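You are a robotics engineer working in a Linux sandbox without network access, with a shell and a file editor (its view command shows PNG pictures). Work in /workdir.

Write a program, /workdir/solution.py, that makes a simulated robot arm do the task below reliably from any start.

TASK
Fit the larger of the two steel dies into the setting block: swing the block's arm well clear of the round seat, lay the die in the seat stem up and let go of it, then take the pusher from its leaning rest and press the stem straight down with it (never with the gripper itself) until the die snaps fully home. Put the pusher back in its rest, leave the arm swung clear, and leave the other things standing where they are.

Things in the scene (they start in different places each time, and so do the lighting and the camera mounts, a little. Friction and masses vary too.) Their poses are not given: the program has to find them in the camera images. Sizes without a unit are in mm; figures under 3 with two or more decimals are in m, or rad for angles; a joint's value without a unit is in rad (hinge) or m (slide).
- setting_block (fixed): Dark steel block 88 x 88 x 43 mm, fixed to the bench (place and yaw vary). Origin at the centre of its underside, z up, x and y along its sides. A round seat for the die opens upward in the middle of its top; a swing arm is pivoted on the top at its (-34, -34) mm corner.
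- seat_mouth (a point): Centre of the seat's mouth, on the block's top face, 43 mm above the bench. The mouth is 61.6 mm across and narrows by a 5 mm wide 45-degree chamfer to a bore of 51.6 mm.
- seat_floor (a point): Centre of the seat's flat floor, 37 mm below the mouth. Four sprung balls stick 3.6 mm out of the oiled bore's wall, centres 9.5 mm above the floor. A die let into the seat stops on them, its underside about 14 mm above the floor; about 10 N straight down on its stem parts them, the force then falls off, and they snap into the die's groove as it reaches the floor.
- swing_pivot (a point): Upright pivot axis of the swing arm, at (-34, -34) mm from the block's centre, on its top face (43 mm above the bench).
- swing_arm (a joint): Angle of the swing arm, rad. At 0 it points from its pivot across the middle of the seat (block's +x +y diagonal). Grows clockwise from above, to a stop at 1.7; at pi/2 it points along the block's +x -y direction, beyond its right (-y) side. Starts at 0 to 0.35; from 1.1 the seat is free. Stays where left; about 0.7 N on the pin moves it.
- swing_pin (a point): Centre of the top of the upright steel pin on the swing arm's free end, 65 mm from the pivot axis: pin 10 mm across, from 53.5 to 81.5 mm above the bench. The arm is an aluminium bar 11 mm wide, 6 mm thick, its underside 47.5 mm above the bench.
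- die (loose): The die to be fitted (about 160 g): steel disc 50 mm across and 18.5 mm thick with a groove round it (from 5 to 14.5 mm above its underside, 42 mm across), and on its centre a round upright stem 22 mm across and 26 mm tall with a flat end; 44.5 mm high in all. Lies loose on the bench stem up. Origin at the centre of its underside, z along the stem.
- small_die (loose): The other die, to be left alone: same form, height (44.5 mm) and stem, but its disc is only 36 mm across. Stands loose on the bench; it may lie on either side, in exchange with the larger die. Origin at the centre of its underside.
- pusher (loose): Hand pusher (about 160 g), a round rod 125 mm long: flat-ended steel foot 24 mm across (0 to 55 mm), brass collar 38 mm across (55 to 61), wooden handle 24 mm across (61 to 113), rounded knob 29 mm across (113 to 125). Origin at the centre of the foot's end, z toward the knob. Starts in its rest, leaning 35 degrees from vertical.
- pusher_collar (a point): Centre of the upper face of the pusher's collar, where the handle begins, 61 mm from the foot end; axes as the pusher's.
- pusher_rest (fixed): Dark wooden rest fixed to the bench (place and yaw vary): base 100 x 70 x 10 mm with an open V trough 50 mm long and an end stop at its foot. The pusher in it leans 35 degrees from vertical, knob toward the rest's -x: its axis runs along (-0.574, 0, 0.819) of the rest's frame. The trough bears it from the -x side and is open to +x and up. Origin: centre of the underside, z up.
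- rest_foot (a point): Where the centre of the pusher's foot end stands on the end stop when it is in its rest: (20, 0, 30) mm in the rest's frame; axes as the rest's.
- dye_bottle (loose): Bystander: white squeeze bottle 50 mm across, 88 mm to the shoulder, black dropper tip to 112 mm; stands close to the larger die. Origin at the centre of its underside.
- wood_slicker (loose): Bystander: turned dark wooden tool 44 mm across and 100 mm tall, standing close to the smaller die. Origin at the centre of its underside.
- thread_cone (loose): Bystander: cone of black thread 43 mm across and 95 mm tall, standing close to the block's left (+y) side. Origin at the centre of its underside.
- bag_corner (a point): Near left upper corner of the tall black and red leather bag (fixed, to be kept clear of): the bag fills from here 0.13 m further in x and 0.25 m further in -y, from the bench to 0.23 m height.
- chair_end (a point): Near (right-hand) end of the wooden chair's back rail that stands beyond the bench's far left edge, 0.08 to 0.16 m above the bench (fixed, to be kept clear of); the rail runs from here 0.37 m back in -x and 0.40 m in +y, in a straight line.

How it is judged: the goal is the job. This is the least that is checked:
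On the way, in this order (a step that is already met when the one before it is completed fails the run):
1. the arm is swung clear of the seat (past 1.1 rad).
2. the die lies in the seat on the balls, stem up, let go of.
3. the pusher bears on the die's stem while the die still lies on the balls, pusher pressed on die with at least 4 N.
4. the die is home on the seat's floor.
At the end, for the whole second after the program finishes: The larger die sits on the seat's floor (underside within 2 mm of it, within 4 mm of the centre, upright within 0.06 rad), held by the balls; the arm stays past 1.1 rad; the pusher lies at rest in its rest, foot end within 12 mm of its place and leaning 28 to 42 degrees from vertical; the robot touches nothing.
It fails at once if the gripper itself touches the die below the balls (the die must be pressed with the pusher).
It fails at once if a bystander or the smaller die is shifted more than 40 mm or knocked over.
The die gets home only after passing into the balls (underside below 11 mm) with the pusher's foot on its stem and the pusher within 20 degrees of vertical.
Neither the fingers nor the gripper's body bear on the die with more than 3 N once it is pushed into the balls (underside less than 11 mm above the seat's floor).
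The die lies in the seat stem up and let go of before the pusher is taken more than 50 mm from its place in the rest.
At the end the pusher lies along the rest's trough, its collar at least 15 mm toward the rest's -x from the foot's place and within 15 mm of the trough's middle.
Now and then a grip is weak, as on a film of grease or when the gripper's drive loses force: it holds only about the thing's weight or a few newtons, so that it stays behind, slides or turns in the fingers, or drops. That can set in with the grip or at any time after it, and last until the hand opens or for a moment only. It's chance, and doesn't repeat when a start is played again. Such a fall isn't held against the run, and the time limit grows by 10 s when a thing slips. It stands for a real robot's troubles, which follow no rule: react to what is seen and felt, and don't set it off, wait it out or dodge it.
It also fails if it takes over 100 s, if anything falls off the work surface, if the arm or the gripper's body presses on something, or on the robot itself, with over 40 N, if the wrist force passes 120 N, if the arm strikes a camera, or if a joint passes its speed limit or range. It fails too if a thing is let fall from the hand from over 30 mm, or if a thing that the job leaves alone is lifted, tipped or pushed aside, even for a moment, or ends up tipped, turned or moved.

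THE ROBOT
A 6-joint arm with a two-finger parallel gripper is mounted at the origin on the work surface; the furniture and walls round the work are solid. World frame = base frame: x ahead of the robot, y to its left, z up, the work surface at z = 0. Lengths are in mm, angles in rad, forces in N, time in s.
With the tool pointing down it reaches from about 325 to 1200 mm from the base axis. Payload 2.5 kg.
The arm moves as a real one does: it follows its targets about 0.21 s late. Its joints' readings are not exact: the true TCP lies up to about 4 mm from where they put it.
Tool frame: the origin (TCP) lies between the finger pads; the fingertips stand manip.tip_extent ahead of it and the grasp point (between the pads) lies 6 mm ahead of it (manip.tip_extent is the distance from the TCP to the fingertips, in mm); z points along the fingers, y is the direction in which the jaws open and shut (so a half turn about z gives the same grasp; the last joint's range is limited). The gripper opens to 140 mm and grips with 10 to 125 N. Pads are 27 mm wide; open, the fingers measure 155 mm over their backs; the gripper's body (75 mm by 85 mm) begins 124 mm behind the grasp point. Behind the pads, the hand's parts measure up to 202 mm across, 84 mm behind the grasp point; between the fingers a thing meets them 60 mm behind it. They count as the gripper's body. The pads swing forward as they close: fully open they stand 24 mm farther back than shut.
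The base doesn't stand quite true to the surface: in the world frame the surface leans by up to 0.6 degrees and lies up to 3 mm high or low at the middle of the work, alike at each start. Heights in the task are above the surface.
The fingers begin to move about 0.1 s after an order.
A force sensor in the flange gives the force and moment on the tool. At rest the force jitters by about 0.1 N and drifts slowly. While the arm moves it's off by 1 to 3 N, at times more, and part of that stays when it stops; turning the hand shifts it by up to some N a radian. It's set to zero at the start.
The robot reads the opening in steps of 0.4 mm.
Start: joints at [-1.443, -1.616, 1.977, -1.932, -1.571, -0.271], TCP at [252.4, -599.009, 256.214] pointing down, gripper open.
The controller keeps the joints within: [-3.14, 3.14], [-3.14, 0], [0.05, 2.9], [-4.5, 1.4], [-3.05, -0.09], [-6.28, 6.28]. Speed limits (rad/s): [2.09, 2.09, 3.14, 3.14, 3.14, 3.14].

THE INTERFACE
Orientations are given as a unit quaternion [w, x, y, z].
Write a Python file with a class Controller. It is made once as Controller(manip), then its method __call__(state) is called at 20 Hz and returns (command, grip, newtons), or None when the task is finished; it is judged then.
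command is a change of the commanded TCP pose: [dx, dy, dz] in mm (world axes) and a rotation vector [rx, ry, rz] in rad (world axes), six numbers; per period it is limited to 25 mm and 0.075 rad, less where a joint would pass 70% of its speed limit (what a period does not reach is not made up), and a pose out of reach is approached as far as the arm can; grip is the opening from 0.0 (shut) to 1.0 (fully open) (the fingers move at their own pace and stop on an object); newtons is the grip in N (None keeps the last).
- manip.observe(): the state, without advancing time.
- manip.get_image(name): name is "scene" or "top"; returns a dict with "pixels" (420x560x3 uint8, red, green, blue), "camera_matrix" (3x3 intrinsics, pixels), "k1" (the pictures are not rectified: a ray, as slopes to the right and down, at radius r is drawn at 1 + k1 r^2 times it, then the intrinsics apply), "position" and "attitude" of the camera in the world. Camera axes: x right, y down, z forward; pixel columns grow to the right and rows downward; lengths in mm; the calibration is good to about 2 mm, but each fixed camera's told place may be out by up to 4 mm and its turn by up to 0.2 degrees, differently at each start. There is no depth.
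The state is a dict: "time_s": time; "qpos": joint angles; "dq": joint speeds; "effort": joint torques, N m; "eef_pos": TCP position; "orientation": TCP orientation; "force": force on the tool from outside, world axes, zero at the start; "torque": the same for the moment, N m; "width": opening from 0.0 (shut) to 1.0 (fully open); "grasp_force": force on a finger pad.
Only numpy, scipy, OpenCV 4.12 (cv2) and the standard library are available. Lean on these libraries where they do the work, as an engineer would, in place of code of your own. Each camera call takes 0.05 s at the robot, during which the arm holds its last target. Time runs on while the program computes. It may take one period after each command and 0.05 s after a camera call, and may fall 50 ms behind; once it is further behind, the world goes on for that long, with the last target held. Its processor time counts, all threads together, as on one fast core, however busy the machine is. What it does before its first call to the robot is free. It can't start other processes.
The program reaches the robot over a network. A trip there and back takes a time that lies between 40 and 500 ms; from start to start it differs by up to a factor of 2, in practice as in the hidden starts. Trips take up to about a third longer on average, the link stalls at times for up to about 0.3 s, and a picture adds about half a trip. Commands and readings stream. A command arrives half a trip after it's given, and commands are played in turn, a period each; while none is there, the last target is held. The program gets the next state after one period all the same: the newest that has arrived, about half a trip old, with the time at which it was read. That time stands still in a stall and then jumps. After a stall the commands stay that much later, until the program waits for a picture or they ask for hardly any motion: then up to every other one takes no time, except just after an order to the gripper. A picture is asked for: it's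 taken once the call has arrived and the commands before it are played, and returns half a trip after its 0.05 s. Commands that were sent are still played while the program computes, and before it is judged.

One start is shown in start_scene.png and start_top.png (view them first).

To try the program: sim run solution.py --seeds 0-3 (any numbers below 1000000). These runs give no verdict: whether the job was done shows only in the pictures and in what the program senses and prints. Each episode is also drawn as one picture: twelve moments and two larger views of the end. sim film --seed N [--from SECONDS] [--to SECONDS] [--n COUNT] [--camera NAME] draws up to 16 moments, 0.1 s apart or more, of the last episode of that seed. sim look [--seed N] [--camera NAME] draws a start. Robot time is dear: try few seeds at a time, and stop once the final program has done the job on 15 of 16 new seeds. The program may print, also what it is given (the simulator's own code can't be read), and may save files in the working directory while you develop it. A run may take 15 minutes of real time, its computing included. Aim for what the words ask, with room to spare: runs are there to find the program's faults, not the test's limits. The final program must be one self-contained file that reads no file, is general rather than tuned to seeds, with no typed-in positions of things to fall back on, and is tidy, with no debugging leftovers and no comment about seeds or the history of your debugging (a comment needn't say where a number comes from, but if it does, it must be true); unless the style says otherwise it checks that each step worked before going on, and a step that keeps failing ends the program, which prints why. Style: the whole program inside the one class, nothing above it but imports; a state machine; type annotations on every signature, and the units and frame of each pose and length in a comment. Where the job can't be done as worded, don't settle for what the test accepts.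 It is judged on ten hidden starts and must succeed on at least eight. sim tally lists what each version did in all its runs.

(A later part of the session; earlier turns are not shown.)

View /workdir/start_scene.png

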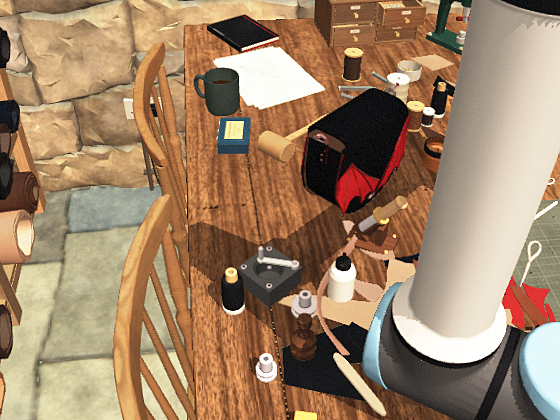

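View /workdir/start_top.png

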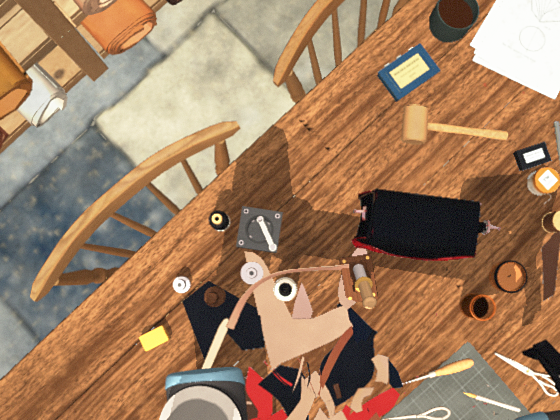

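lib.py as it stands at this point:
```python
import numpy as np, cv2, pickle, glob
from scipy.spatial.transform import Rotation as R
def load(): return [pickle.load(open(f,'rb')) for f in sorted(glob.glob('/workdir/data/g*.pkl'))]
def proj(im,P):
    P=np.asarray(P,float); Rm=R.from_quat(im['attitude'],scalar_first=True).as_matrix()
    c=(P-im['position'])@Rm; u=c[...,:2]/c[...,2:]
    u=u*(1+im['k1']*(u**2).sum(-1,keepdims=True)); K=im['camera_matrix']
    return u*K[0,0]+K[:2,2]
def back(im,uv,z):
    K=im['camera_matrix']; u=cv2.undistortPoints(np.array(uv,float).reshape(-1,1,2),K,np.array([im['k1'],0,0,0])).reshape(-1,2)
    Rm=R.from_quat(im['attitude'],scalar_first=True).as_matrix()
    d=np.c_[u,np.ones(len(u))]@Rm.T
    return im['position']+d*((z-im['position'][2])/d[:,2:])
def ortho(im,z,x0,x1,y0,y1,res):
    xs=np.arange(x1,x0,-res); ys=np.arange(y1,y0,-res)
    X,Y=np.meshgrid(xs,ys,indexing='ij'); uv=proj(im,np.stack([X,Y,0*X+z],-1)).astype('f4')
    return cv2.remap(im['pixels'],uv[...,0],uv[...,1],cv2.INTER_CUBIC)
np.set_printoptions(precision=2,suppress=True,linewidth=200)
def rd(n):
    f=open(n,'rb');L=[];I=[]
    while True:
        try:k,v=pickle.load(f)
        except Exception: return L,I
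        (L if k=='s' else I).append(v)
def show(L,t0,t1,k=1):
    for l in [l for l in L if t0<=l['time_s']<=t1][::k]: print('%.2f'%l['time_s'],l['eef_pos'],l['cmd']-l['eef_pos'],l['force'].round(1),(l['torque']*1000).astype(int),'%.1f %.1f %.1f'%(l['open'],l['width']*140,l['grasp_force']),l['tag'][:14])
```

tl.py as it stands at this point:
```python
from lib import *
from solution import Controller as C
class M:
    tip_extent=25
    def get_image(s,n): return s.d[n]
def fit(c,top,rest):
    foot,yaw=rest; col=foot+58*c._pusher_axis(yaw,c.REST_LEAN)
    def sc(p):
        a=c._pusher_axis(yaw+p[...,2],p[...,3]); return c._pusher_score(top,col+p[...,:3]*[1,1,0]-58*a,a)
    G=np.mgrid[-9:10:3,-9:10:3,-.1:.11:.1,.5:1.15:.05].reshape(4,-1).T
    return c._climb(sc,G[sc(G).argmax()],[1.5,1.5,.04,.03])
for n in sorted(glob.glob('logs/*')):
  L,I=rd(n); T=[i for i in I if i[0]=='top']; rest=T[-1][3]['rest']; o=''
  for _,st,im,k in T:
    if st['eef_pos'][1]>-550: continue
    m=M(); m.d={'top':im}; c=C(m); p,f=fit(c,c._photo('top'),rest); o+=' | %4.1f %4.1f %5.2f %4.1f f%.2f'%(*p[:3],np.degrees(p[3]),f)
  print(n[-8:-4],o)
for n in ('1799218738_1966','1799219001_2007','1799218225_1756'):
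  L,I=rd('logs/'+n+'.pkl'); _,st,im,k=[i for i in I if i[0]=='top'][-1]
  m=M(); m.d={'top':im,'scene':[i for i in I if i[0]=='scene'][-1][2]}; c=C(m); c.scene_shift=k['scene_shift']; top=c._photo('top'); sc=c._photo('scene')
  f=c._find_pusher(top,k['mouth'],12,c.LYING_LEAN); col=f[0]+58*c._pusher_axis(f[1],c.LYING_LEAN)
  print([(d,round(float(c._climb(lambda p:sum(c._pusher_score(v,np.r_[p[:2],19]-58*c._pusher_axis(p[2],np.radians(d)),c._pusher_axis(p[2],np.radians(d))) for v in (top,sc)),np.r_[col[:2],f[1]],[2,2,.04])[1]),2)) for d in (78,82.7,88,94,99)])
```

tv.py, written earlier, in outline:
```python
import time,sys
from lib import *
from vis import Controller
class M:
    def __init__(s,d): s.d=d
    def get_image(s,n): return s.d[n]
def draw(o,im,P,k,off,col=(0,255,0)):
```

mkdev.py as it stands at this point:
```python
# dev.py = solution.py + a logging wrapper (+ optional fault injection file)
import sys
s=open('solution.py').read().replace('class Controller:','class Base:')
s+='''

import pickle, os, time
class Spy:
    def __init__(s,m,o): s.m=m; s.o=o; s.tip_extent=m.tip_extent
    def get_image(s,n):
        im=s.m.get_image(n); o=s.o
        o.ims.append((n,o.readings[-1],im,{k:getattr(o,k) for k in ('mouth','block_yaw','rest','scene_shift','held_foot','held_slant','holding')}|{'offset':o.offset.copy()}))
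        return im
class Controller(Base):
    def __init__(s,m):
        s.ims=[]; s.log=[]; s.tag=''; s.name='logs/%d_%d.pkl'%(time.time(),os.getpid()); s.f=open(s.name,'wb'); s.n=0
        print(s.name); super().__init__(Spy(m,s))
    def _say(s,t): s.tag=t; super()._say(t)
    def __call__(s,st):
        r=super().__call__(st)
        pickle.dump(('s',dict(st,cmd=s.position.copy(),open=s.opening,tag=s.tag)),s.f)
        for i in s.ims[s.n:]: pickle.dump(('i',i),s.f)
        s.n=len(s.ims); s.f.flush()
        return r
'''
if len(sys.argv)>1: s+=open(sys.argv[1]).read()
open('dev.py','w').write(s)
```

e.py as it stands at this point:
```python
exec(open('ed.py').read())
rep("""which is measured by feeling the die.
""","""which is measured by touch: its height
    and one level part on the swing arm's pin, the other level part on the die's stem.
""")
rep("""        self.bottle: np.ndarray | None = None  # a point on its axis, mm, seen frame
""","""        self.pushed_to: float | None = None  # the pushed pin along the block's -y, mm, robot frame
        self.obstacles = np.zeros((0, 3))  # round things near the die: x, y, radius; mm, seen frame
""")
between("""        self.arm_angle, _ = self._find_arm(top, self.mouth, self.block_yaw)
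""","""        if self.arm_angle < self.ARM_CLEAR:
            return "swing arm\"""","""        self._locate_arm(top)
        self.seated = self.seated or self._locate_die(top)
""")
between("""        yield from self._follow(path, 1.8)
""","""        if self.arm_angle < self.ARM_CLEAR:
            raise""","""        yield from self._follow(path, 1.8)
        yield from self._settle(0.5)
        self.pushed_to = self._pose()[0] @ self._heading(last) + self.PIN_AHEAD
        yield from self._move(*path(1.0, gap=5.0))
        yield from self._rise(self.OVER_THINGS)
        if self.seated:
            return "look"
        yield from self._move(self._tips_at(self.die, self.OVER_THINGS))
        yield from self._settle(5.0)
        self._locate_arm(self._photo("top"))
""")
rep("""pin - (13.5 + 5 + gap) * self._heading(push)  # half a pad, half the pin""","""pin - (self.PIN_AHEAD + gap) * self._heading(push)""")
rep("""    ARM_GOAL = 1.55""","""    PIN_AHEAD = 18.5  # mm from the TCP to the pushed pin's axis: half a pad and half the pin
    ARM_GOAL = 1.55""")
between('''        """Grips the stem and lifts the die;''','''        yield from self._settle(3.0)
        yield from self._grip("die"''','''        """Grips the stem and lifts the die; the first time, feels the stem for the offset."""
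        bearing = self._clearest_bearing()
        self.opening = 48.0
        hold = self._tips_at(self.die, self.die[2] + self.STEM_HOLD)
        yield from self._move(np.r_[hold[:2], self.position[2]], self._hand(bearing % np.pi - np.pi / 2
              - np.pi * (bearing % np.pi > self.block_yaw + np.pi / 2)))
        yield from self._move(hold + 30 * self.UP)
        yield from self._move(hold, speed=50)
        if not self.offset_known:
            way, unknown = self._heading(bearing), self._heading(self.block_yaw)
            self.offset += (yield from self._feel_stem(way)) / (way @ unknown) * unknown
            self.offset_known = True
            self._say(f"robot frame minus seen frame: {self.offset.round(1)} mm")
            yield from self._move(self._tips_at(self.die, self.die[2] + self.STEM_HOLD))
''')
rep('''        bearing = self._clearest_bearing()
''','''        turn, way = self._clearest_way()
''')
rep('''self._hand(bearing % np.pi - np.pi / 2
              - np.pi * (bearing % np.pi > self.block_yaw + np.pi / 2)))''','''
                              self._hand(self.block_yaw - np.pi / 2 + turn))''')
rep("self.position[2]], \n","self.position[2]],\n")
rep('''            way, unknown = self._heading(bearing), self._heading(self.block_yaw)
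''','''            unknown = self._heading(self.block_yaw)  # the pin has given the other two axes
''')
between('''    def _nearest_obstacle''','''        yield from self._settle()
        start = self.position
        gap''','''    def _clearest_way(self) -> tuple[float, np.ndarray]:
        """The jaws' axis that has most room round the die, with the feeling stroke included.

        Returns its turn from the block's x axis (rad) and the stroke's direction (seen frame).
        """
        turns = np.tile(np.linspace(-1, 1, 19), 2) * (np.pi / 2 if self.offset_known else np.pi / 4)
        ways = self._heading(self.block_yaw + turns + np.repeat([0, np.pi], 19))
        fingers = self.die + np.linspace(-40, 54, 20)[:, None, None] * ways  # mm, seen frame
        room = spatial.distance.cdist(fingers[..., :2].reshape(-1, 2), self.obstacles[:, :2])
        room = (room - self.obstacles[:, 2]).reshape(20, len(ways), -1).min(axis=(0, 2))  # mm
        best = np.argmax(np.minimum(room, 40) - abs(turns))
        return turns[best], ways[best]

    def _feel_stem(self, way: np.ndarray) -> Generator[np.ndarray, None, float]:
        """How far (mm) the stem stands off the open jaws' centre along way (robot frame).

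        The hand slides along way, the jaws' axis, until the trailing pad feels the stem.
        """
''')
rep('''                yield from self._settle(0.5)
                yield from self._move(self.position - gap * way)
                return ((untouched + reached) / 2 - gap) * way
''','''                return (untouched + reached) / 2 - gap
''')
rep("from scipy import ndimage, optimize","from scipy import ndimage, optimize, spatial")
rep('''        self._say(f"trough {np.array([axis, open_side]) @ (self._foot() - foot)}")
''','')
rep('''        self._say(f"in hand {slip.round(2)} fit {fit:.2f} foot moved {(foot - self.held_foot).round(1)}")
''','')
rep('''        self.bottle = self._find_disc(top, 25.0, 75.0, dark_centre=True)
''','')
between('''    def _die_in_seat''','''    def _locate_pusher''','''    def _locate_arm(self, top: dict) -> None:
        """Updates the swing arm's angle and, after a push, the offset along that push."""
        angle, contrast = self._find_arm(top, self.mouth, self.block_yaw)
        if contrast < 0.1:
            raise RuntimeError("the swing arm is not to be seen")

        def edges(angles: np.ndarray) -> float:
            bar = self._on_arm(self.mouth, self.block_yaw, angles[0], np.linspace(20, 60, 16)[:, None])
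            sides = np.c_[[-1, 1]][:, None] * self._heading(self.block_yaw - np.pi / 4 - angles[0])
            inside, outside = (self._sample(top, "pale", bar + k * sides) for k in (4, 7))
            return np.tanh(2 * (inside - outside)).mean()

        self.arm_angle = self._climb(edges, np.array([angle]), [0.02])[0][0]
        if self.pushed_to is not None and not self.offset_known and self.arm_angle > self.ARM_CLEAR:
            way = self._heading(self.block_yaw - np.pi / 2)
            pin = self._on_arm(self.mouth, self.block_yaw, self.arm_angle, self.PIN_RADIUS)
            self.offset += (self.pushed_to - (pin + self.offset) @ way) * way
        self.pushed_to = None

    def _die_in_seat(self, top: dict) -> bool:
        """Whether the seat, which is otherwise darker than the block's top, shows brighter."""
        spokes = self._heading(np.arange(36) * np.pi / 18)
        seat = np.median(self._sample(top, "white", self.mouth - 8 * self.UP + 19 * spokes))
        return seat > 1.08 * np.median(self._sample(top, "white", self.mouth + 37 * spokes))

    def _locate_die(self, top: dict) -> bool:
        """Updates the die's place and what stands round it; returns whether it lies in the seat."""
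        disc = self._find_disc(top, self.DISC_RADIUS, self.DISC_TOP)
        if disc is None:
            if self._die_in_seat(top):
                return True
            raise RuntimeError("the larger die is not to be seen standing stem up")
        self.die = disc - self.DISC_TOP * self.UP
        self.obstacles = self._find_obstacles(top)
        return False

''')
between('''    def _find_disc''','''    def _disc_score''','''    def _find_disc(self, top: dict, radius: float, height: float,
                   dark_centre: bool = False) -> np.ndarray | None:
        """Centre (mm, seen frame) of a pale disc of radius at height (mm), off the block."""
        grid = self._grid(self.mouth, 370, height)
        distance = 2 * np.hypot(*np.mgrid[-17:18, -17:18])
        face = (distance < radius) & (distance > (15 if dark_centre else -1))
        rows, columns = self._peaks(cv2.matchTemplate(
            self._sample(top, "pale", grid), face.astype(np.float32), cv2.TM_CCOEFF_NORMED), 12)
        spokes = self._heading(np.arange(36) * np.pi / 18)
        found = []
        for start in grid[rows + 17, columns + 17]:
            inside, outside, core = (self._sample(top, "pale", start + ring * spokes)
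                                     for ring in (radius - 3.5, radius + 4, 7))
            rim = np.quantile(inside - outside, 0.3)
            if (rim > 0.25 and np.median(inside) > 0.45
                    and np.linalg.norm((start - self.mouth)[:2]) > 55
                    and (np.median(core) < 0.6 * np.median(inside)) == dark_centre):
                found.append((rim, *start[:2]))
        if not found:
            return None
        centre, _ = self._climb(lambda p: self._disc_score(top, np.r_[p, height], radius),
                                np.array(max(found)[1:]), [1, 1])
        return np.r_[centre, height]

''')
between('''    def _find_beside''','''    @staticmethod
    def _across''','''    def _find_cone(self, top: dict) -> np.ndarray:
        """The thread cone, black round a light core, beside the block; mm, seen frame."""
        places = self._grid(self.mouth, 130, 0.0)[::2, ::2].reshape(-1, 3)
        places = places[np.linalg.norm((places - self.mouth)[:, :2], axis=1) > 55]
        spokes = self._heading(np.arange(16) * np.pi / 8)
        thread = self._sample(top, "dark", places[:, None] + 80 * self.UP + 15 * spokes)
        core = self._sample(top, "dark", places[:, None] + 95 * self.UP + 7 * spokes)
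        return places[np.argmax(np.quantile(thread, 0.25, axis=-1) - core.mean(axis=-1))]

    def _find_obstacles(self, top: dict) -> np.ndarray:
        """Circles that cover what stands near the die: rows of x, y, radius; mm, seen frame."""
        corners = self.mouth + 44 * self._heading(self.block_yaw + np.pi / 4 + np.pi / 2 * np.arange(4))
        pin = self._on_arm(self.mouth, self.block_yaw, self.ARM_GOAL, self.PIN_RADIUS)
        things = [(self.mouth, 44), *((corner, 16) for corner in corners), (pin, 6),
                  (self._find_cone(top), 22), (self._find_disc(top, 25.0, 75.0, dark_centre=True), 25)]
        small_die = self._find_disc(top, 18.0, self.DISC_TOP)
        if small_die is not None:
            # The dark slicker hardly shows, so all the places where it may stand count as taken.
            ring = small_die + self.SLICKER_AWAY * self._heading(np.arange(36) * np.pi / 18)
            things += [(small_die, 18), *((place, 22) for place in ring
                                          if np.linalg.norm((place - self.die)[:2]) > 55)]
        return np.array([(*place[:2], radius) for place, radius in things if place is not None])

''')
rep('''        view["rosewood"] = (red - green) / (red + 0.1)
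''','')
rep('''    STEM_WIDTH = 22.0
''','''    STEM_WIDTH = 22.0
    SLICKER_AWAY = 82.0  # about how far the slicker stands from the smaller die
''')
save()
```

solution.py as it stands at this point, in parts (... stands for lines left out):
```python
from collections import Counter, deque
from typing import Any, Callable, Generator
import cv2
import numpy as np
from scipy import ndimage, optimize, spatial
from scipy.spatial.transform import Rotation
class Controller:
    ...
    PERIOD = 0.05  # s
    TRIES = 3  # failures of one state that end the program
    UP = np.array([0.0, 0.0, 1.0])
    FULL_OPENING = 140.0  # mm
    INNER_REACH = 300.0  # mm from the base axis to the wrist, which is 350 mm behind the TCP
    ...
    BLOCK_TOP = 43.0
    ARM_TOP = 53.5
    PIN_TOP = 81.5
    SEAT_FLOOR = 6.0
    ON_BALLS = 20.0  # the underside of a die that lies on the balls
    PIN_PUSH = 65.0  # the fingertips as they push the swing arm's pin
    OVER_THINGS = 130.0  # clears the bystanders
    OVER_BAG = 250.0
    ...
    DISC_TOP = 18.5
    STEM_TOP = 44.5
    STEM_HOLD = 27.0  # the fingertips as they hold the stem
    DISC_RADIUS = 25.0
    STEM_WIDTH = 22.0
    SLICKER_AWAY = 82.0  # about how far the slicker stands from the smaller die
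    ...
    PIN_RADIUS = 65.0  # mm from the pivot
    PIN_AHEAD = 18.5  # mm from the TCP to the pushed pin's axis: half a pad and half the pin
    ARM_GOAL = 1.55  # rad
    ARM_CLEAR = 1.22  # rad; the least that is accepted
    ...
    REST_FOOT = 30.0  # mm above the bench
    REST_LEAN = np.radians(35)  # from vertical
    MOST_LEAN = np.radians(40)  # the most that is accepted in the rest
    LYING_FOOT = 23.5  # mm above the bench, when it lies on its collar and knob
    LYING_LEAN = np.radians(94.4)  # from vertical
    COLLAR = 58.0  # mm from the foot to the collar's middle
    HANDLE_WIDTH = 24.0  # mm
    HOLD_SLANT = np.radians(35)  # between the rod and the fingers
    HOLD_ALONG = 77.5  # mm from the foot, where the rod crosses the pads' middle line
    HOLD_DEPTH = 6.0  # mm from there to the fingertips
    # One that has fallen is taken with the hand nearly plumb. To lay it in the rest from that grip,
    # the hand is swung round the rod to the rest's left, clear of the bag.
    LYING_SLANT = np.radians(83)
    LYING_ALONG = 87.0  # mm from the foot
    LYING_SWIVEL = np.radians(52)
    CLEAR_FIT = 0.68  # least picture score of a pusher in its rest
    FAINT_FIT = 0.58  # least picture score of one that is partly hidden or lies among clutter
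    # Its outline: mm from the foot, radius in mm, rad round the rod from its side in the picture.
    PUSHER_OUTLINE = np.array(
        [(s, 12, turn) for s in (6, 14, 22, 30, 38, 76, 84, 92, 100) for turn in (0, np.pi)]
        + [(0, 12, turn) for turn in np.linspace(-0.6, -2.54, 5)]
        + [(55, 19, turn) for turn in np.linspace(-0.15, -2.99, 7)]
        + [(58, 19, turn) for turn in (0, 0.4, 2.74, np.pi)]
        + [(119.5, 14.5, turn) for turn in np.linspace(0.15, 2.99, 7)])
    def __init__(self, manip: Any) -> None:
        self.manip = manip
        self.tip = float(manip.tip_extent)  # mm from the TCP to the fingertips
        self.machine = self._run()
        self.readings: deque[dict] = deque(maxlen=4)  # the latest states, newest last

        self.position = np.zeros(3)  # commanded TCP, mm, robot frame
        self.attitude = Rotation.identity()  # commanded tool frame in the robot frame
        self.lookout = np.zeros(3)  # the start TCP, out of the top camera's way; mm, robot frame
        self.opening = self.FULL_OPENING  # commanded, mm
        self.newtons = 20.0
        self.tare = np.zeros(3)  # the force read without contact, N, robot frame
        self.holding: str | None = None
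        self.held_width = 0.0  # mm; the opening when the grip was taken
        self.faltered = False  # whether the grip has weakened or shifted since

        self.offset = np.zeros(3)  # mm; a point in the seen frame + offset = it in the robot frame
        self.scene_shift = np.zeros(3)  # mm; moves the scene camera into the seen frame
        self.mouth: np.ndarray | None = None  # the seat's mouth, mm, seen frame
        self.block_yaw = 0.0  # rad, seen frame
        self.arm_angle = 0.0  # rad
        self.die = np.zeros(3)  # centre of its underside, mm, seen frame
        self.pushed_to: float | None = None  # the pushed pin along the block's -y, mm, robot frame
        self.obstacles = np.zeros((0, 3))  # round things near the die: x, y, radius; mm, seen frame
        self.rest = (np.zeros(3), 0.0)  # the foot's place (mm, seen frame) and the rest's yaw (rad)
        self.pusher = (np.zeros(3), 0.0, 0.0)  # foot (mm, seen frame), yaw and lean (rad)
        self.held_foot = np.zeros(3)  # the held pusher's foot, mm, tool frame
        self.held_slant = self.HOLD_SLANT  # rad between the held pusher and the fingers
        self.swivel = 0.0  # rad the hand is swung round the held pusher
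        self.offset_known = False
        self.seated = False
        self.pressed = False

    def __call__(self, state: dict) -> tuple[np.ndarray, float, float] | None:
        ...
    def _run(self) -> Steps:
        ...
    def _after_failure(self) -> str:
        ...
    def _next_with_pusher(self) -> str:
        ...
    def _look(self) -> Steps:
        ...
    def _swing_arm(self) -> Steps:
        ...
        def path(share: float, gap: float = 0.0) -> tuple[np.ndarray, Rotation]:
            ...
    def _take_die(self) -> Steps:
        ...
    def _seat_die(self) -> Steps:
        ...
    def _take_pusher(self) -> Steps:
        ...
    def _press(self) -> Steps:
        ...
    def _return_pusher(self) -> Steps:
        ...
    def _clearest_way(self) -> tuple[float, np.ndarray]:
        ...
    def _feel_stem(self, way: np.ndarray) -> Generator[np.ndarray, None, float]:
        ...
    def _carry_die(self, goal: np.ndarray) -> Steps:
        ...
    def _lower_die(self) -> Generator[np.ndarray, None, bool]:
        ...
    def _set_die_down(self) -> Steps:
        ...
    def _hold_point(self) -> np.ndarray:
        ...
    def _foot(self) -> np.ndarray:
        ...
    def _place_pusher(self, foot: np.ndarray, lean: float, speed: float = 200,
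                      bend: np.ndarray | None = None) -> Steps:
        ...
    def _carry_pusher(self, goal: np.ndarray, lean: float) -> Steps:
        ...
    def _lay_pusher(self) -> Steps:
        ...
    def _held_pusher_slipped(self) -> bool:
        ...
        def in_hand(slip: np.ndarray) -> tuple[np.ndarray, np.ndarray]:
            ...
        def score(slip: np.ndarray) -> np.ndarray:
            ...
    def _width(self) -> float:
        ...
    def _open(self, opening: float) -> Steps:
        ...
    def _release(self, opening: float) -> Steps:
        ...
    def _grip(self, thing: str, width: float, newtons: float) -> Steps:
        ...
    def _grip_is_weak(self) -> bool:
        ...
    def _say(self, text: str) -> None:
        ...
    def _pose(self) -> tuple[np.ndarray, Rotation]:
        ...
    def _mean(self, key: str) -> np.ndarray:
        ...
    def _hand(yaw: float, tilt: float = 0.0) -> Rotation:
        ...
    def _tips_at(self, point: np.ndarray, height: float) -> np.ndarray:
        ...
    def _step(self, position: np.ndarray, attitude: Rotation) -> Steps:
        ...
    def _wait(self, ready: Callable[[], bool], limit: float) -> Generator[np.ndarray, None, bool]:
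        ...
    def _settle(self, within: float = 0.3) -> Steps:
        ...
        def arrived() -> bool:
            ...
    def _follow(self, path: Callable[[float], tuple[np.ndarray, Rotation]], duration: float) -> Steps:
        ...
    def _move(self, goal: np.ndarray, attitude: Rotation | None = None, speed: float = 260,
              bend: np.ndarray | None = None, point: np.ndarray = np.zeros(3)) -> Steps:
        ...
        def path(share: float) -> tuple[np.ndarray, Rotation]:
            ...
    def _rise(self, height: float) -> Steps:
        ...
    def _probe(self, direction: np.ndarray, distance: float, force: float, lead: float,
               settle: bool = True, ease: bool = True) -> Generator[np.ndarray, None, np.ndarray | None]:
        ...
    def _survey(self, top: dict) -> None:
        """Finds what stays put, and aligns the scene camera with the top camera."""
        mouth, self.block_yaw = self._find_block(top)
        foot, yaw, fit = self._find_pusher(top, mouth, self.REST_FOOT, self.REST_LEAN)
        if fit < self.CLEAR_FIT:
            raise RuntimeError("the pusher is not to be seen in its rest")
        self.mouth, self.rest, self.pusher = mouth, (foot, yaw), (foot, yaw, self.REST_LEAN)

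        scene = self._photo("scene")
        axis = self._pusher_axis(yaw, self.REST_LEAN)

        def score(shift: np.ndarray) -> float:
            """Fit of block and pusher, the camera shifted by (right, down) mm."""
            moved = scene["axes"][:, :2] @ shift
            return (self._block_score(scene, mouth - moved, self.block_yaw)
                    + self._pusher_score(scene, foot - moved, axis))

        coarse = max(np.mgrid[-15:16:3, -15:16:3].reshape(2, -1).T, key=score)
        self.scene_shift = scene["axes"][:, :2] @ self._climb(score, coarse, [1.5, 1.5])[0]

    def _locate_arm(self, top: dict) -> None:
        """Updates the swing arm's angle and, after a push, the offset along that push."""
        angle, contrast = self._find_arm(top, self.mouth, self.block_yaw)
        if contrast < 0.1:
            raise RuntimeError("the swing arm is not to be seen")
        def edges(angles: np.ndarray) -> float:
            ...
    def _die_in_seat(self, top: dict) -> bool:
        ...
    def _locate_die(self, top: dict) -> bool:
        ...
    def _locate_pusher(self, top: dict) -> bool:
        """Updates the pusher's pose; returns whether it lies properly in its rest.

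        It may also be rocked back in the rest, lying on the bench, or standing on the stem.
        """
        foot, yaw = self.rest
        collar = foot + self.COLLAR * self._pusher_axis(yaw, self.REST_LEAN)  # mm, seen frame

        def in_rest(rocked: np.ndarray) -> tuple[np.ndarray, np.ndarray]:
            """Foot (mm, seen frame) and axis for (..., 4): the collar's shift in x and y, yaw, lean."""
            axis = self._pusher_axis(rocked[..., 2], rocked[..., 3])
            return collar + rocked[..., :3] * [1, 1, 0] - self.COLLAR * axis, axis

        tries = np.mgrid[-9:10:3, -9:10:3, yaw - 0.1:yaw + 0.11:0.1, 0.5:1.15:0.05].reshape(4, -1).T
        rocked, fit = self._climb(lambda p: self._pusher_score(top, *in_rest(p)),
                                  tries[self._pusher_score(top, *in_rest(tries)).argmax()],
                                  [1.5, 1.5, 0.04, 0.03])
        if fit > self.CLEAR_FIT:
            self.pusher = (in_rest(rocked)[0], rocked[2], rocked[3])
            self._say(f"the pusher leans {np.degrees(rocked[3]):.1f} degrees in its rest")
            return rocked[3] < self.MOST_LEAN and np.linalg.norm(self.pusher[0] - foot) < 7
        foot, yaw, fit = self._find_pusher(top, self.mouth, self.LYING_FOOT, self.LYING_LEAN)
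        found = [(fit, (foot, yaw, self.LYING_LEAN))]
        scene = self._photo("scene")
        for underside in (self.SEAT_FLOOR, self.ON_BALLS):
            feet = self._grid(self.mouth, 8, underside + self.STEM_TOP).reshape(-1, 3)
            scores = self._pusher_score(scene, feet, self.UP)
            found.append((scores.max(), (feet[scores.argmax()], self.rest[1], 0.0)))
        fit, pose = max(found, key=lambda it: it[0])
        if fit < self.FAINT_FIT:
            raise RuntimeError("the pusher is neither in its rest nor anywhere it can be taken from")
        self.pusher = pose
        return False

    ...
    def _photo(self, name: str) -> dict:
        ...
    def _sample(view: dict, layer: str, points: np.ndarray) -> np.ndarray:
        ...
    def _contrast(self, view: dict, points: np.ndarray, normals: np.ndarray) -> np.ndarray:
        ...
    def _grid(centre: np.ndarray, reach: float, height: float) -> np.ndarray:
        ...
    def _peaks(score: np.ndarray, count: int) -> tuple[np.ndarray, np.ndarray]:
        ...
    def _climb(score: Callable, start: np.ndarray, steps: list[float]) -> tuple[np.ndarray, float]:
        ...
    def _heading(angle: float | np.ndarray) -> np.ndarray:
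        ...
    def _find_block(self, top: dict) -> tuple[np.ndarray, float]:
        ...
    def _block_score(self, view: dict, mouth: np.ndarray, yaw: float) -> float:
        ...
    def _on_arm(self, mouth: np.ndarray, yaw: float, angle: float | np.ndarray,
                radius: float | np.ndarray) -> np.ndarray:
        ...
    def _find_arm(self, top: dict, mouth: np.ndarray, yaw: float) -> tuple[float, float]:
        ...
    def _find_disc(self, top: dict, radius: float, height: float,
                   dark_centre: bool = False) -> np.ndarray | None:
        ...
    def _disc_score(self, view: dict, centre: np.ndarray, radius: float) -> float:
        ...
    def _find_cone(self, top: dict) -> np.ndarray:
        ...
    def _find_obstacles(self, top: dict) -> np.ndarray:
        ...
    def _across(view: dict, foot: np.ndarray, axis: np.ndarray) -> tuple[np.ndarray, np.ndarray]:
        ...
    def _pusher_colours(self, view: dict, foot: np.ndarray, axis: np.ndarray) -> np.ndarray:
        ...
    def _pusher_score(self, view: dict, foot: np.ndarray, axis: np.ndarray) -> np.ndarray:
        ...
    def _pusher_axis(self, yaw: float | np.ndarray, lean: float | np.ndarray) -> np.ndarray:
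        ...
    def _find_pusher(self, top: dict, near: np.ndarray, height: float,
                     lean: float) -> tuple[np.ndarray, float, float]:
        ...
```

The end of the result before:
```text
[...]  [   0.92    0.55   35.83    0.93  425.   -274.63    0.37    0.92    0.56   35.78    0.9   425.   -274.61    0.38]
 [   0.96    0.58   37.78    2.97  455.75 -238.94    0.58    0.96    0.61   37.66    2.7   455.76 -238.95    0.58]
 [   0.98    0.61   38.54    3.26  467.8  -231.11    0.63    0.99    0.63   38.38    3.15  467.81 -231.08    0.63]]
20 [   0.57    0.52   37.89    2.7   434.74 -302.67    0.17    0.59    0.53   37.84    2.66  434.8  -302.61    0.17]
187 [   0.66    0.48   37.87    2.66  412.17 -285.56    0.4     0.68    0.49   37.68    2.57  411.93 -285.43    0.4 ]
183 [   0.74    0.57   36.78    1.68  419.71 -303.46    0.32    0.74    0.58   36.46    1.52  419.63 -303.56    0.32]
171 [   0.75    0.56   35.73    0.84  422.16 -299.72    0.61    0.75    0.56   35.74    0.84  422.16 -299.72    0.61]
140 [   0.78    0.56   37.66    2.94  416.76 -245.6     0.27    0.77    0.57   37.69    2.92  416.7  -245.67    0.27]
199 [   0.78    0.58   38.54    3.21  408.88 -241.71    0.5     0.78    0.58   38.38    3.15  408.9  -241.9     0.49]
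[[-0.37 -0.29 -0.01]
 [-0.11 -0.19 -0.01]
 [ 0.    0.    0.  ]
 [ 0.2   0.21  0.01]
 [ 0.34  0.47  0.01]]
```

```bash
cd /workdir && cat > e.py <<'EOF'
exec(open('ed.py').read())
rep("""    CLEAR_FIT = 0.68  # least picture score of a pusher in its rest
    FAINT_FIT = 0.58  # least picture score of one that is partly hidden or lies among clutter
""","""    REST_FIT = 0.47  # least picture score of a pusher in its rest, where deep shadow may lie
    LOOSE_FIT = 0.58  # least picture score of one in the hand or among the clutter
""")
s=s.replace('FAINT_FIT','LOOSE_FIT')
rep("""        if fit < self.CLEAR_FIT:
            raise RuntimeError("the pusher is not to be seen in its rest")
        self.mouth, self.rest, self.pusher = mouth, (foot, yaw), (foot, yaw, self.REST_LEAN)

""","")
rep("""        self.scene_shift = scene["axes"][:, :2] @ self._climb(score, coarse, [1.5, 1.5])[0]
""","""        shift = scene["axes"][:, :2] @ self._climb(score, coarse, [1.5, 1.5])[0]
        if min(fit, self._pusher_score(scene, foot - shift, axis)) < self.REST_FIT:
            raise RuntimeError("the pusher is not to be seen in its rest")
        self.mouth, self.scene_shift = mouth, shift
        self.rest, self.pusher = (foot, yaw), (foot, yaw, self.REST_LEAN)
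        self.lean_error = self._fit_in_rest(top)[0][3] - self.REST_LEAN
""")
rep("""        self.held_foot = np.zeros(3)""","""        self.lean_error = 0.0  # rad by which the top camera misreads that lean in this light
        self.held_foot = np.zeros(3)""")
between('''    def _locate_pusher''','''        foot, yaw, fit = self._find_pusher(top, self.mouth, self.LYING''','''    def _in_rest(self, rocked: np.ndarray) -> tuple[np.ndarray, np.ndarray]:
        """Foot (mm, seen frame) and axis of pushers in the rest.

        rocked (..., 4) holds the collar's shift in x and y (mm, seen frame), yaw and lean (rad).
        """
        foot, yaw = self.rest
        collar = foot + self.COLLAR * self._pusher_axis(yaw, self.REST_LEAN)
        axis = self._pusher_axis(rocked[..., 2], rocked[..., 3])
        return collar + rocked[..., :3] * [1, 1, 0] - self.COLLAR * axis, axis

    def _fit_in_rest(self, top: dict) -> tuple[np.ndarray, float]:
        """The pose in the rest that fits best, as _in_rest takes it, and its score."""
        def score(rocked: np.ndarray) -> np.ndarray:
            return self._pusher_score(top, *self._in_rest(rocked))

        yaw = self.rest[1]
        tries = np.mgrid[-9:10:3, -9:10:3, yaw - 0.1:yaw + 0.11:0.1, 0.5:1.15:0.05].reshape(4, -1).T
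        return self._climb(score, tries[score(tries).argmax()], [1.5, 1.5, 0.04, 0.03])

    def _locate_pusher(self, top: dict) -> bool:
        """Updates the pusher's pose; returns whether it lies properly in its rest.

        It may also be rocked back in the rest, lying on the bench, or standing on the stem.
        """
        rocked, fit = self._fit_in_rest(top)
        if fit > self.REST_FIT:
            rocked[3] -= self.lean_error
            foot, _ = self._in_rest(rocked)
            self.pusher = (foot, rocked[2], rocked[3])
            self._say(f"the pusher leans {np.degrees(rocked[3]):.1f} degrees in its rest")
            return rocked[3] < self.MOST_LEAN and np.linalg.norm(foot - self.rest[0]) < 7
''')
save()
EOF
python3 e.py; cat > tl.py <<'EOF'
from lib import *
from solution import Controller as C
from multiprocessing import Pool
cv2.setNumThreads(1)
class M:
    tip_extent=25
    def get_image(s,n): return s.d[n]
def one(n):
  L,I=rd(n); T=[i for i in I if i[0]=='top']; Sc=[i for i in I if i[0]=='scene']
  if not Sc or len(T)<2: return n
  m=M(); m.d={'top':T[0][2],'scene':Sc[0][2]}; c=C(m); c._say=lambda t:None; c._survey(c._photo('top'))
  o=n[-8:-4]+' err %.1f sc %.2f'%(np.degrees(c.lean_error),c._pusher_score(c._photo('scene'),c.rest[0],c._pusher_axis(c.rest[1],.611)))
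  for _,st,im,k in T[1:]:
    if st['eef_pos'][1]>-550: continue
    m.d['top']=im; top=c._photo('top'); p,f=c._fit_in_rest(top); o+=' | %4.1f f%.2f s%d'%(np.degrees(p[3]-c.lean_error),f,c._locate_die(top) if c._find_disc(top,25,18.5) is not None or c._die_in_seat(top) else 9)
    if f<.7: o+=' LY '+str(np.hstack(c._find_pusher(top,c.mouth,c.LYING_FOOT,c.LYING_LEAN)))
  H=[]
  for _,st,im,k in Sc:
    if k['holding']!='pusher': continue
    m.d['scene']=im; scene=c._photo('scene'); at=R.from_quat(st['orientation'],scalar_first=True)
    def ih(s):
        axis=-c._pusher_axis(0.0,-s[...,2]); ac=np.cross(axis,[0,1.,0]); return 19*c.UP-(77.5+s[...,:1])*axis+s[...,1:2]*ac,axis
    def sc(s):
        f,a=ih(s); return c._pusher_score(scene,st['eef_pos']+at.apply(f)-k['offset'],at.apply(a))
    S=np.mgrid[-12:37:3,-15:16:3,-0.3:1.3:0.05].reshape(3,-1).T; v=sc(S)
    s,fit=c._climb(sc,S[v.argmax()],[1.5,1.5,.03]); far=np.linalg.norm(ih(S)[0]-ih(s)[0],axis=1)>12
    H.append('%.2f/%.2f/%.0f'%(fit,v[far].max(),np.linalg.norm(ih(s)[0]-k['held_foot'])))
  return o+'  H '+' '.join(H)
for o in Pool(4).map(one,sorted(glob.glob('logs/*'))): print(o)
EOF
python3 tl.py
```

```text
1286 err 0.7 sc 0.77  H 
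1287 err 0.3 sc 0.88  H 
1372 err 0.7 sc 0.74 | 36.9 f0.90 s1  H 0.77/0.51/4 0.84/0.58/2
1373 err 0.3 sc 0.88 | 35.1 f0.98 s1  H 0.80/0.49/3 0.86/0.54/2
1454 err 0.3 sc 0.89 | 35.3 f0.95 s1  H 0.74/0.48/4 0.74/0.54/2
1455 err -0.1 sc 0.85 | 35.1 f0.91 s0 | 36.3 f0.90 s1  H 0.61/0.48/3 0.64/0.53/1
1456 err -0.3 sc 0.78  H 
1457 err 0.3 sc 0.90 | 40.4 f0.97 s1  H 1.03/0.61/8 0.95/0.60/1
1494 err 0.2 sc 0.82 | 35.5 f0.92 s1  H 0.72/0.50/4 0.86/0.53/2
1504 err 0.2 sc 0.70 | 35.8 f0.97 s1  H 0.67/0.45/4 0.71/0.48/2
1512 err 0.2 sc 0.77 | 35.7 f0.93 s1  H 0.83/0.57/4 0.69/0.54/2
1521 err -0.2 sc 0.82 | 35.0 f0.93 s1  H 0.75/0.52/2 0.93/0.60/2
1737 err 0.2 sc 0.83 | 35.0 f0.91 s9 | 35.1 f0.92 s9 | 35.2 f0.91 s9  H 
1756 err -0.3 sc 0.78 | 54.9 f0.24 s1 LY [ 395.99 -174.42   23.5    -0.08    0.63] | 54.2 f0.23 s1 LY [ 395.84 -174.71   23.5    -0.08    0.63] | 55.6 f0.24 s1 LY [ 396.11 -174.54   23.5    -0.08    0.63]  H 0.77/0.48/3
1781 err 0.2 sc 0.69 | 35.0 f0.97 s0 | 39.8 f1.00 s1  H 0.62/0.43/2 0.65/0.44/3 0.71/0.48/22 0.70/0.49/1
1806 err 0.2 sc 0.77 | 37.1 f0.94 s1  H 0.63/0.47/2 0.83/0.59/15 0.85/0.53/0 0.72/0.54/3
1966 err -0.2 sc 0.82 | 65.0 f0.19 s1 LY [ 445.26 -183.82   23.5     0.08    0.69] | 69.0 f0.20 s1 LY [ 444.82 -182.22   23.5     0.14    0.67] | 63.1 f0.19 s1 LY [ 444.85 -183.56   23.5     0.1     0.68]  H 0.81/0.54/2
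1986 err 1.1 sc 0.78 | 35.0 f0.96 s0 | 51.2 f0.16 s1 LY [298.88  26.59  23.5    2.65   0.53] | 53.7 f0.16 s1 LY [298.92  26.67  23.5    2.65   0.53] | 52.7 f0.17 s1 LY [298.89  26.73  23.5    2.65   0.53]  H 0.71/0.44/2 0.78/0.46/3
2007 err 0.6 sc 0.80 | 37.9 f0.89 s1 | 64.2 f0.21 s1 LY [262.83  36.35  23.5    2.6    0.61] | 64.2 f0.22 s1 LY [262.79  36.42  23.5    2.6    0.6 ] | 64.5 f0.22 s1 LY [262.84  36.36  23.5    2.6    0.6 ]  H 0.85/0.51/3 0.82/0.54/2 0.85/0.52/1
2106 err -0.2 sc 0.82 | 68.7 f0.20 s1 LY [ 452.8  -181.55   23.5     0.14    0.71] | 56.5 f0.87 s1 | 41.4 f0.95 s1  H 0.83/0.54/1 0.77/0.53/18 0.79/0.55/4 0.74/0.50/4 0.91/0.59/4
2127 err 1.1 sc 0.78 | 52.3 f0.17 s1 LY [298.95  26.72  23.5    2.65   0.53] | 39.3 f0.99 s1  H 0.71/0.44/2 0.79/0.46/3 0.76/0.52/2
2233 err 0.6 sc 0.80 | 64.9 f0.22 s1 LY [ 413.52 -228.63   23.5    -0.33    0.72] | 37.7 f0.90 s1  H 0.84/0.52/1 0.88/0.54/5
2254 err 0.2 sc 0.77 | 36.3 f0.94 s1  H 0.64/0.46/4 0.80/0.60/10 0.84/0.55/1 0.72/0.55/3
2280 err 0.4 sc 0.80 | 35.6 f0.95 s1  H 0.68/0.47/1 0.76/0.50/3 0.82/0.58/2
2281 err 0.7 sc 0.73 | 35.7 f0.96 s1  H 0.70/0.48/2 0.66/0.45/3 0.72/0.47/2
2285 err 1.1 sc 0.71 | 38.1 f0.97 s1 | 41.1 f0.99 s1 | 38.4 f0.97 s1 | 39.7 f0.98 s1  H 0.69/0.43/2 0.76/0.54/2 0.73/0.46/2 0.66/0.43/4 0.65/0.41/1 0.71/0.48/2 0.66/0.43/3 0.71/0.47/4 0.66/0.42/3 0.70/0.47/4
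2286 err -0.3 sc 0.67 | 38.0 f0.92 s1  H 0.67/0.48/2 0.82/0.51/2 0.77/0.58/2
2377 err 1.1 sc 0.71  H 
2442 err 1.1 sc 0.71 | 35.3 f0.96 s1  H 0.69/0.43/2 0.74/0.54/3 0.72/0.45/3
2443 err -0.3 sc 0.67 | 35.4 f0.92 s1  H 0.67/0.48/2 0.79/0.51/3 0.77/0.56/3
2445 err -0.2 sc 0.80 | 35.2 f0.95 s1  H 0.79/0.54/3 0.70/0.49/4 0.91/0.60/3
2447 err -0.1 sc 0.85 | 35.2 f0.92 s1  H 0.76/0.52/2 0.63/0.49/5 0.82/0.56/3
2477 err 0.0 sc 0.77 | 34.9 f0.94 s1  H 0.61/0.44/3 0.62/0.44/4 0.67/0.49/3
2480 err 0.2 sc 0.86 | 35.1 f0.93 s0 | 35.2 f0.93 s0 | 35.4 f0.94 s1  H 0.68/0.46/1 0.76/0.52/3 0.75/0.52/1
logs/1799220645_2493.pkl
2502 err 0.1 sc 0.74 | 35.1 f0.91 s1  H 0.84/0.53/2 0.80/0.54/2 0.92/0.61/2
```

```bash
cd /workdir && sed -i 's/if min(fit, self._pusher_score(scene, foot - shift, axis)) < self.REST_FIT/if (fit + self._pusher_score(scene, foot - shift, axis)) \/ 2 < self.REST_FIT/' solution.py && cat > tq.py <<'EOF'
from lib import *
from tv import draw,circ
import solution,v2
class M:
    tip_extent=25
    def get_image(s,n): return s.d
T=[]
for t in ('1756','1966','2007','2106','2127','2233'):
  L,I=rd(glob.glob('logs/*_%s.pkl'%t)[0]); J=[i for i in I if i[0]=='top' and i[1]['eef_pos'][1]<-550]; _,st,im,k=J[2 if t=='2007' else 1]
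  o=cv2.resize(im['pixels'][170:380,160:420,::-1],None,fx=2,fy=2,interpolation=cv2.INTER_CUBIC)
  for mod,col in ((solution,(0,255,0)),(v2,(255,0,0))):
    m=M(); m.d=im; c=mod.Controller(m); top=c._photo('top'); f,y,v=c._find_pusher(top,k['mouth'],c.LYING_FOOT,c.LYING_LEAN); print(t,f,y,v)
    draw(o,top,f+np.linspace(0,125,10)[:,None]*c._pusher_axis(y,c.LYING_LEAN),2,np.array([160,170]),col)
  T.append(o)
cv2.imwrite('t.png',np.vstack([np.hstack(T[:3]),np.hstack(T[3:])]))
EOF
python3 tq.py; diff v2.py v3.py | grep -n -i -B1 -A3 'brass\|steel'
```

View /workdir/t.png

```text
1756 [ 395.99 -174.42   23.5 ] -0.07543509772711891 0.6307045817375183
1756 [ 396.   -174.44   23.5 ] -0.0773067362437557 0.630983829498291
1966 [ 445.26 -183.82   23.5 ] 0.08022118691373842 0.6852652430534363
1966 [ 445.02 -183.62   23.5 ] 0.08356010760033716 0.6844231486320496
2007 [262.83  36.35  23.5 ] 2.603480053441749 0.6105630993843079
2007 [ 424.13 -178.65   23.5 ] -0.03981713700825468 0.624239444732666
2106 [ 452.8  -181.55   23.5 ] 0.13858723975916426 0.7073567509651184
2106 [ 452.75 -180.88   23.5 ] 0.1464209918235497 0.7054871916770935
2127 [298.95  26.72  23.5 ] 2.654290886892946 0.5301008820533752
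2127 [ 537.44 -150.26   23.5 ] -2.610947267967051 0.48347556591033936
2233 [ 413.52 -228.63   23.5 ] -0.3276784427846059 0.7216058969497681
2233 [ 413.78 -228.27   23.5 ] -0.322237779955301 0.7221037149429321
81-<         grid = self._grid(near, 380, height + self.COLLAR * np.cos(lean))
82:<         brass = cv2.GaussianBlur(self._sample(top, "brass", grid), (0, 0), 5)
83:<         steel = cv2.dilate(cv2.blur(self._sample(top, "steel", grid), (7, 7)), np.ones((35, 35)))
84:<         collars = grid[self._peaks(brass * steel, 10)]
85-<         collars = collars[:, None] + self._grid(np.zeros(2), 12, 0)[::2, ::2].reshape(-1, 3)
86----
87->         grid = self._grid(near, 330, height + 16 * np.cos(lean))
88:>         lit_steel = self._sample(top, "steel", grid) * (1 - self._sample(top, "dark", grid))
89:>         blobs = cv2.GaussianBlur(lit_steel, (0, 0), 3) - cv2.GaussianBlur(lit_steel, (0, 0), 8)
90:>         blobs *= cv2.blur(lit_steel, (41, 41)) < 0.45  # not the rim of something large
91->         shanks = grid[self._peaks(blobs, 25)]
92->         shanks = shanks[:, None] + self._grid(np.zeros(2), 8, 0)[::2, ::2].reshape(-1, 3)
93-903c945
```

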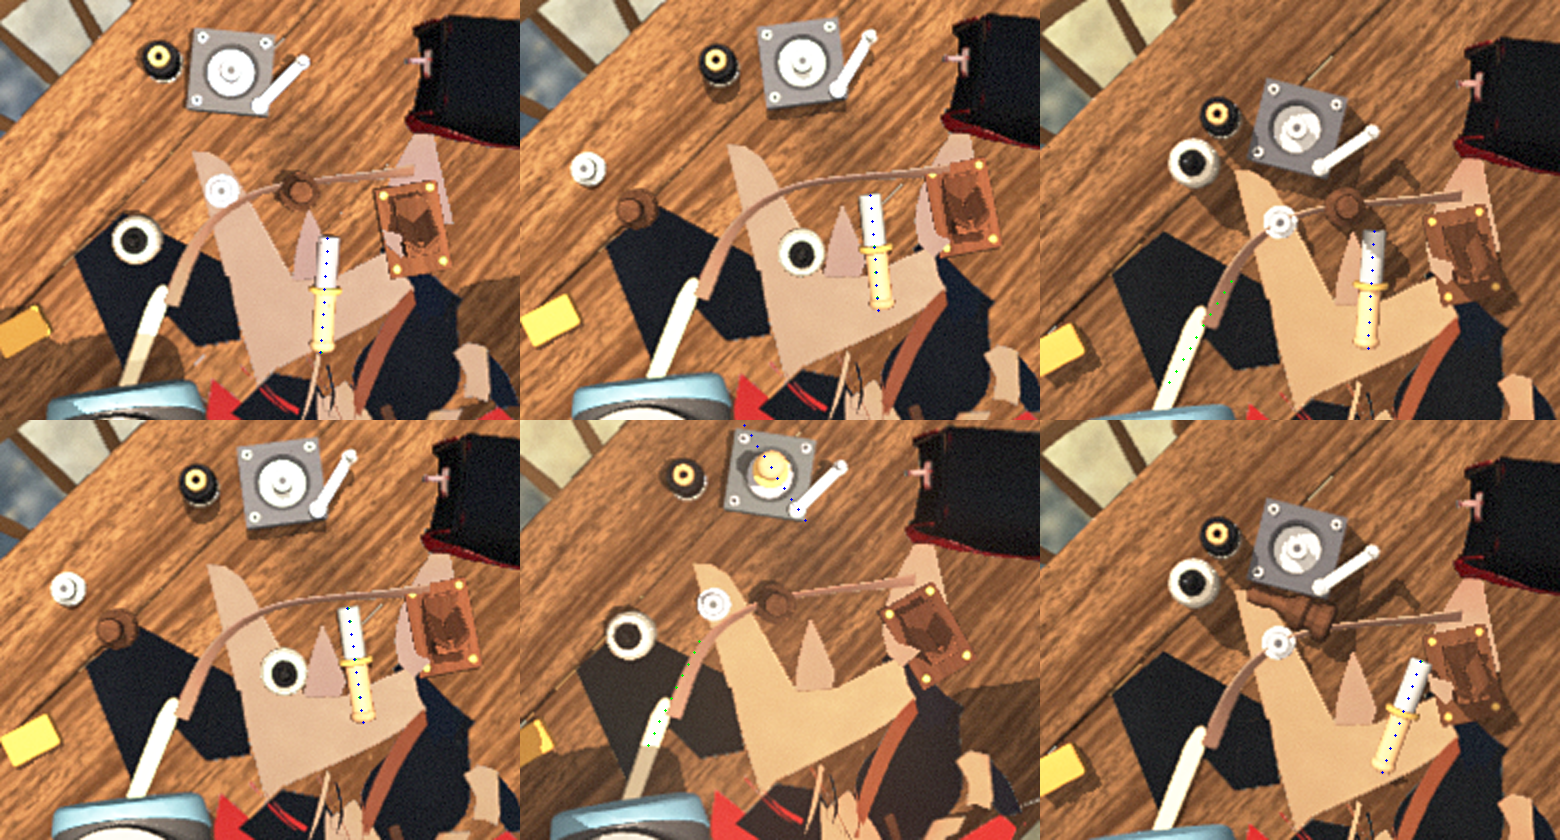

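```bash
cd /workdir && cat > e.py <<'EOF'
exec(open('ed.py').read())
rep("""        foot, yaw, fit = self._find_pusher(top, self.mouth, self.LYING_FOOT, self.LYING_LEAN)
""","""        news = dict(top, steel=np.maximum(top["steel"] - self.clutter, 0))
        foot, yaw, fit = self._find_pusher(news, self.mouth, self.LYING_FOOT, self.LYING_LEAN)
""")
rep("""        self.mouth, self.scene_shift = mouth, shift
""","""        self.mouth, self.scene_shift = mouth, shift
        self.clutter = top["steel"] * (1 - top["dark"])
""")
rep("""        self.mouth: np.ndarray | None""","""        self.clutter = np.zeros((0, 0))  # what looked like steel in the first top picture
        self.mouth: np.ndarray | None""")
save()
EOF
python3 e.py; sed -i 's/c._find_pusher(top,c.mouth,c.LYING_FOOT/c._find_pusher(dict(top,steel=np.maximum(top["steel"]-c.clutter,0)),c.mouth,c.LYING_FOOT/' tl.py; python3 tl.py | grep LY; python3 mkdev.py; sim run dev.py --seeds 20,132,182,187 2>&1 | tail -80
```

```text
1756 err -0.3 sc 0.78 | 54.9 f0.24 s1 LY [ 395.98 -174.51   23.5    -0.08    0.65] | 54.2 f0.23 s1 LY [ 396.04 -174.66   23.5    -0.08    0.65] | 55.6 f0.24 s1 LY [ 396.01 -174.76   23.5    -0.08    0.65]  H 0.77/0.48/3
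1966 err -0.2 sc 0.82 | 65.0 f0.19 s1 LY [ 444.98 -183.1    23.5     0.11    0.76] | 69.0 f0.20 s1 LY [ 445.05 -183.18   23.5     0.11    0.76] | 63.1 f0.19 s1 LY [ 444.91 -183.18   23.5     0.11    0.76]  H 0.81/0.54/2
1986 err 1.1 sc 0.78 | 35.0 f0.96 s0 | 51.2 f0.16 s1 LY [ 596.11 -197.01   23.5    -1.05    0.51] | 53.7 f0.16 s1 LY [ 596.05 -196.97   23.5    -1.05    0.51] | 52.7 f0.17 s1 LY [ 596.25 -196.94   23.5    -1.05    0.51]  H 0.71/0.44/2 0.78/0.46/3
2007 err 0.6 sc 0.80 | 37.9 f0.89 s1 | 64.2 f0.21 s1 LY [ 424.05 -179.01   23.5    -0.04    0.65] | 64.2 f0.22 s1 LY [ 423.92 -179.1    23.5    -0.05    0.65] | 64.5 f0.22 s1 LY [ 424.06 -179.1    23.5    -0.05    0.66]  H 0.85/0.51/3 0.82/0.54/2 0.85/0.52/1
2106 err -0.2 sc 0.82 | 68.7 f0.20 s1 LY [ 452.75 -181.4    23.5     0.14    0.75] | 56.5 f0.87 s1 | 41.4 f0.95 s1  H 0.83/0.54/1 0.77/0.53/18 0.79/0.55/4 0.74/0.50/4 0.91/0.59/4
2127 err 1.1 sc 0.78 | 52.3 f0.17 s1 LY [ 596.31 -196.9    23.5    -1.05    0.51] | 39.3 f0.99 s1  H 0.71/0.44/2 0.79/0.46/3 0.76/0.52/2
2233 err 0.6 sc 0.80 | 64.9 f0.22 s1 LY [ 413.62 -228.67   23.5    -0.33    0.74] | 37.7 f0.90 s1  H 0.84/0.52/1 0.88/0.54/5
seed 20: ran (59.61 s, 1.38 s of it while the program computed)
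  peaks (forces smoothed over 0.04 s; joint_speed as a share of its limit): {'wrist_N': 35.8, 'joint_speed': 0.53}
  printed:
    logs/1799221875_4115.pkl
      0.0 s  look
      0.0 s  swing arm
     15.2 s  the swing arm stands at 1.60 rad
     15.2 s  take die
     18.8 s  robot frame minus seen frame: [ 1.6  2.6 -2.9] mm
     21.2 s  seat die
     30.8 s  the die stops 0.5 mm off the balls' height, after giving way by [-1.  -0.6] mm
     34.0 s  take pusher
     38.2 s  press
     46.4 s  met the stem 67.2 mm above the bench and pressed 13.8 mm
     46.7 s  return pusher
     55.6 s  look
     58.1 s  the pusher leans 34.2 degrees in its rest
     58.1 s  done: the die is home, the arm clear and the pusher in its rest
seed 132: ran (54.68 s, 0.7 s of it while the program computed)
  peaks (forces smoothed over 0.04 s; joint_speed as a share of its limit): {'wrist_N': 34.68, 'joint_speed': 0.53}
  printed:
    logs/1799221875_4118.pkl
      0.0 s  look
      0.0 s  swing arm
     12.6 s  the swing arm stands at 1.59 rad
     12.6 s  take die
     16.2 s  robot frame minus seen frame: [-4.5  1.4 -2.7] mm
     18.5 s  seat die
     26.7 s  the die stops 0.3 mm off the balls' height, after giving way by [0. 0.] mm
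     30.2 s  take pusher
     33.9 s  press
     41.7 s  met the stem 66.9 mm above the bench and pressed 13.8 mm
     42.0 s  return pusher
     50.6 s  look
     53.2 s  the pusher leans 35.1 degrees in its rest
     53.2 s  done: the die is home, the arm clear and the pusher in its rest
seed 182: ran (59.93 s, 1.25 s of it while the program computed)
  peaks (forces smoothed over 0.04 s; joint_speed as a share of its limit): {'wrist_N': 34.62, 'joint_speed': 0.44}
  printed:
    logs/1799221874_4119.pkl
      0.0 s  look
      0.0 s  swing arm
     12.9 s  the swing arm stands at 1.46 rad
     12.9 s  take die
     17.1 s  robot frame minus seen frame: [ 0.6 -4.2 -3. ] mm
     19.4 s  seat die
     27.9 s  the die stops 0.5 mm off the balls' height, after giving way by [0. 0.] mm
     33.1 s  take pusher
     37.3 s  the grip is weak; gripping again
     39.2 s  press
     46.9 s  met the stem 66.3 mm above the bench and pressed 13.6 mm
     47.2 s  return pusher
     56.0 s  look
     58.4 s  the pusher leans 37.3 degrees in its rest
     58.4 s  done: the die is home, the arm clear and the pusher in its rest
seed 187: ran (57.89 s, 1.24 s of it while the program computed)
  peaks (forces smoothed over 0.04 s; joint_speed as a share of its limit): {'wrist_N': 34.58, 'joint_speed': 0.47}
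  printed:
    logs/1799221874_4124.pkl
      0.0 s  look
      0.0 s  swing arm
     13.2 s  the swing arm stands at 1.47 rad
     13.2 s  take die
     16.2 s  robot frame minus seen frame: [-4.9 -3.4 -2.9] mm
     18.5 s  seat die
     29.6 s  the die stops -0.7 mm off the balls' height, after giving way by [-1.7 -1.6] mm
     33.7 s  take pusher
     37.5 s  press
     45.2 s  met the stem 66.3 mm above the bench and pressed 13.7 mm
     45.5 s  return pusher
     54.0 s  look
     56.4 s  the pusher leans 36.9 degrees in its rest
     56.4 s  done: the die is home, the arm clear and the pusher in its rest
seed 20 drawn, picture: /workdir/pics/film_54_20.png
seed 132 drawn, picture: /workdir/pics/film_54_132.png
seed 182 drawn, picture: /workdir/pics/film_54_182.png
seed 187 drawn, picture: /workdir/pics/film_54_187.png
4 run
```

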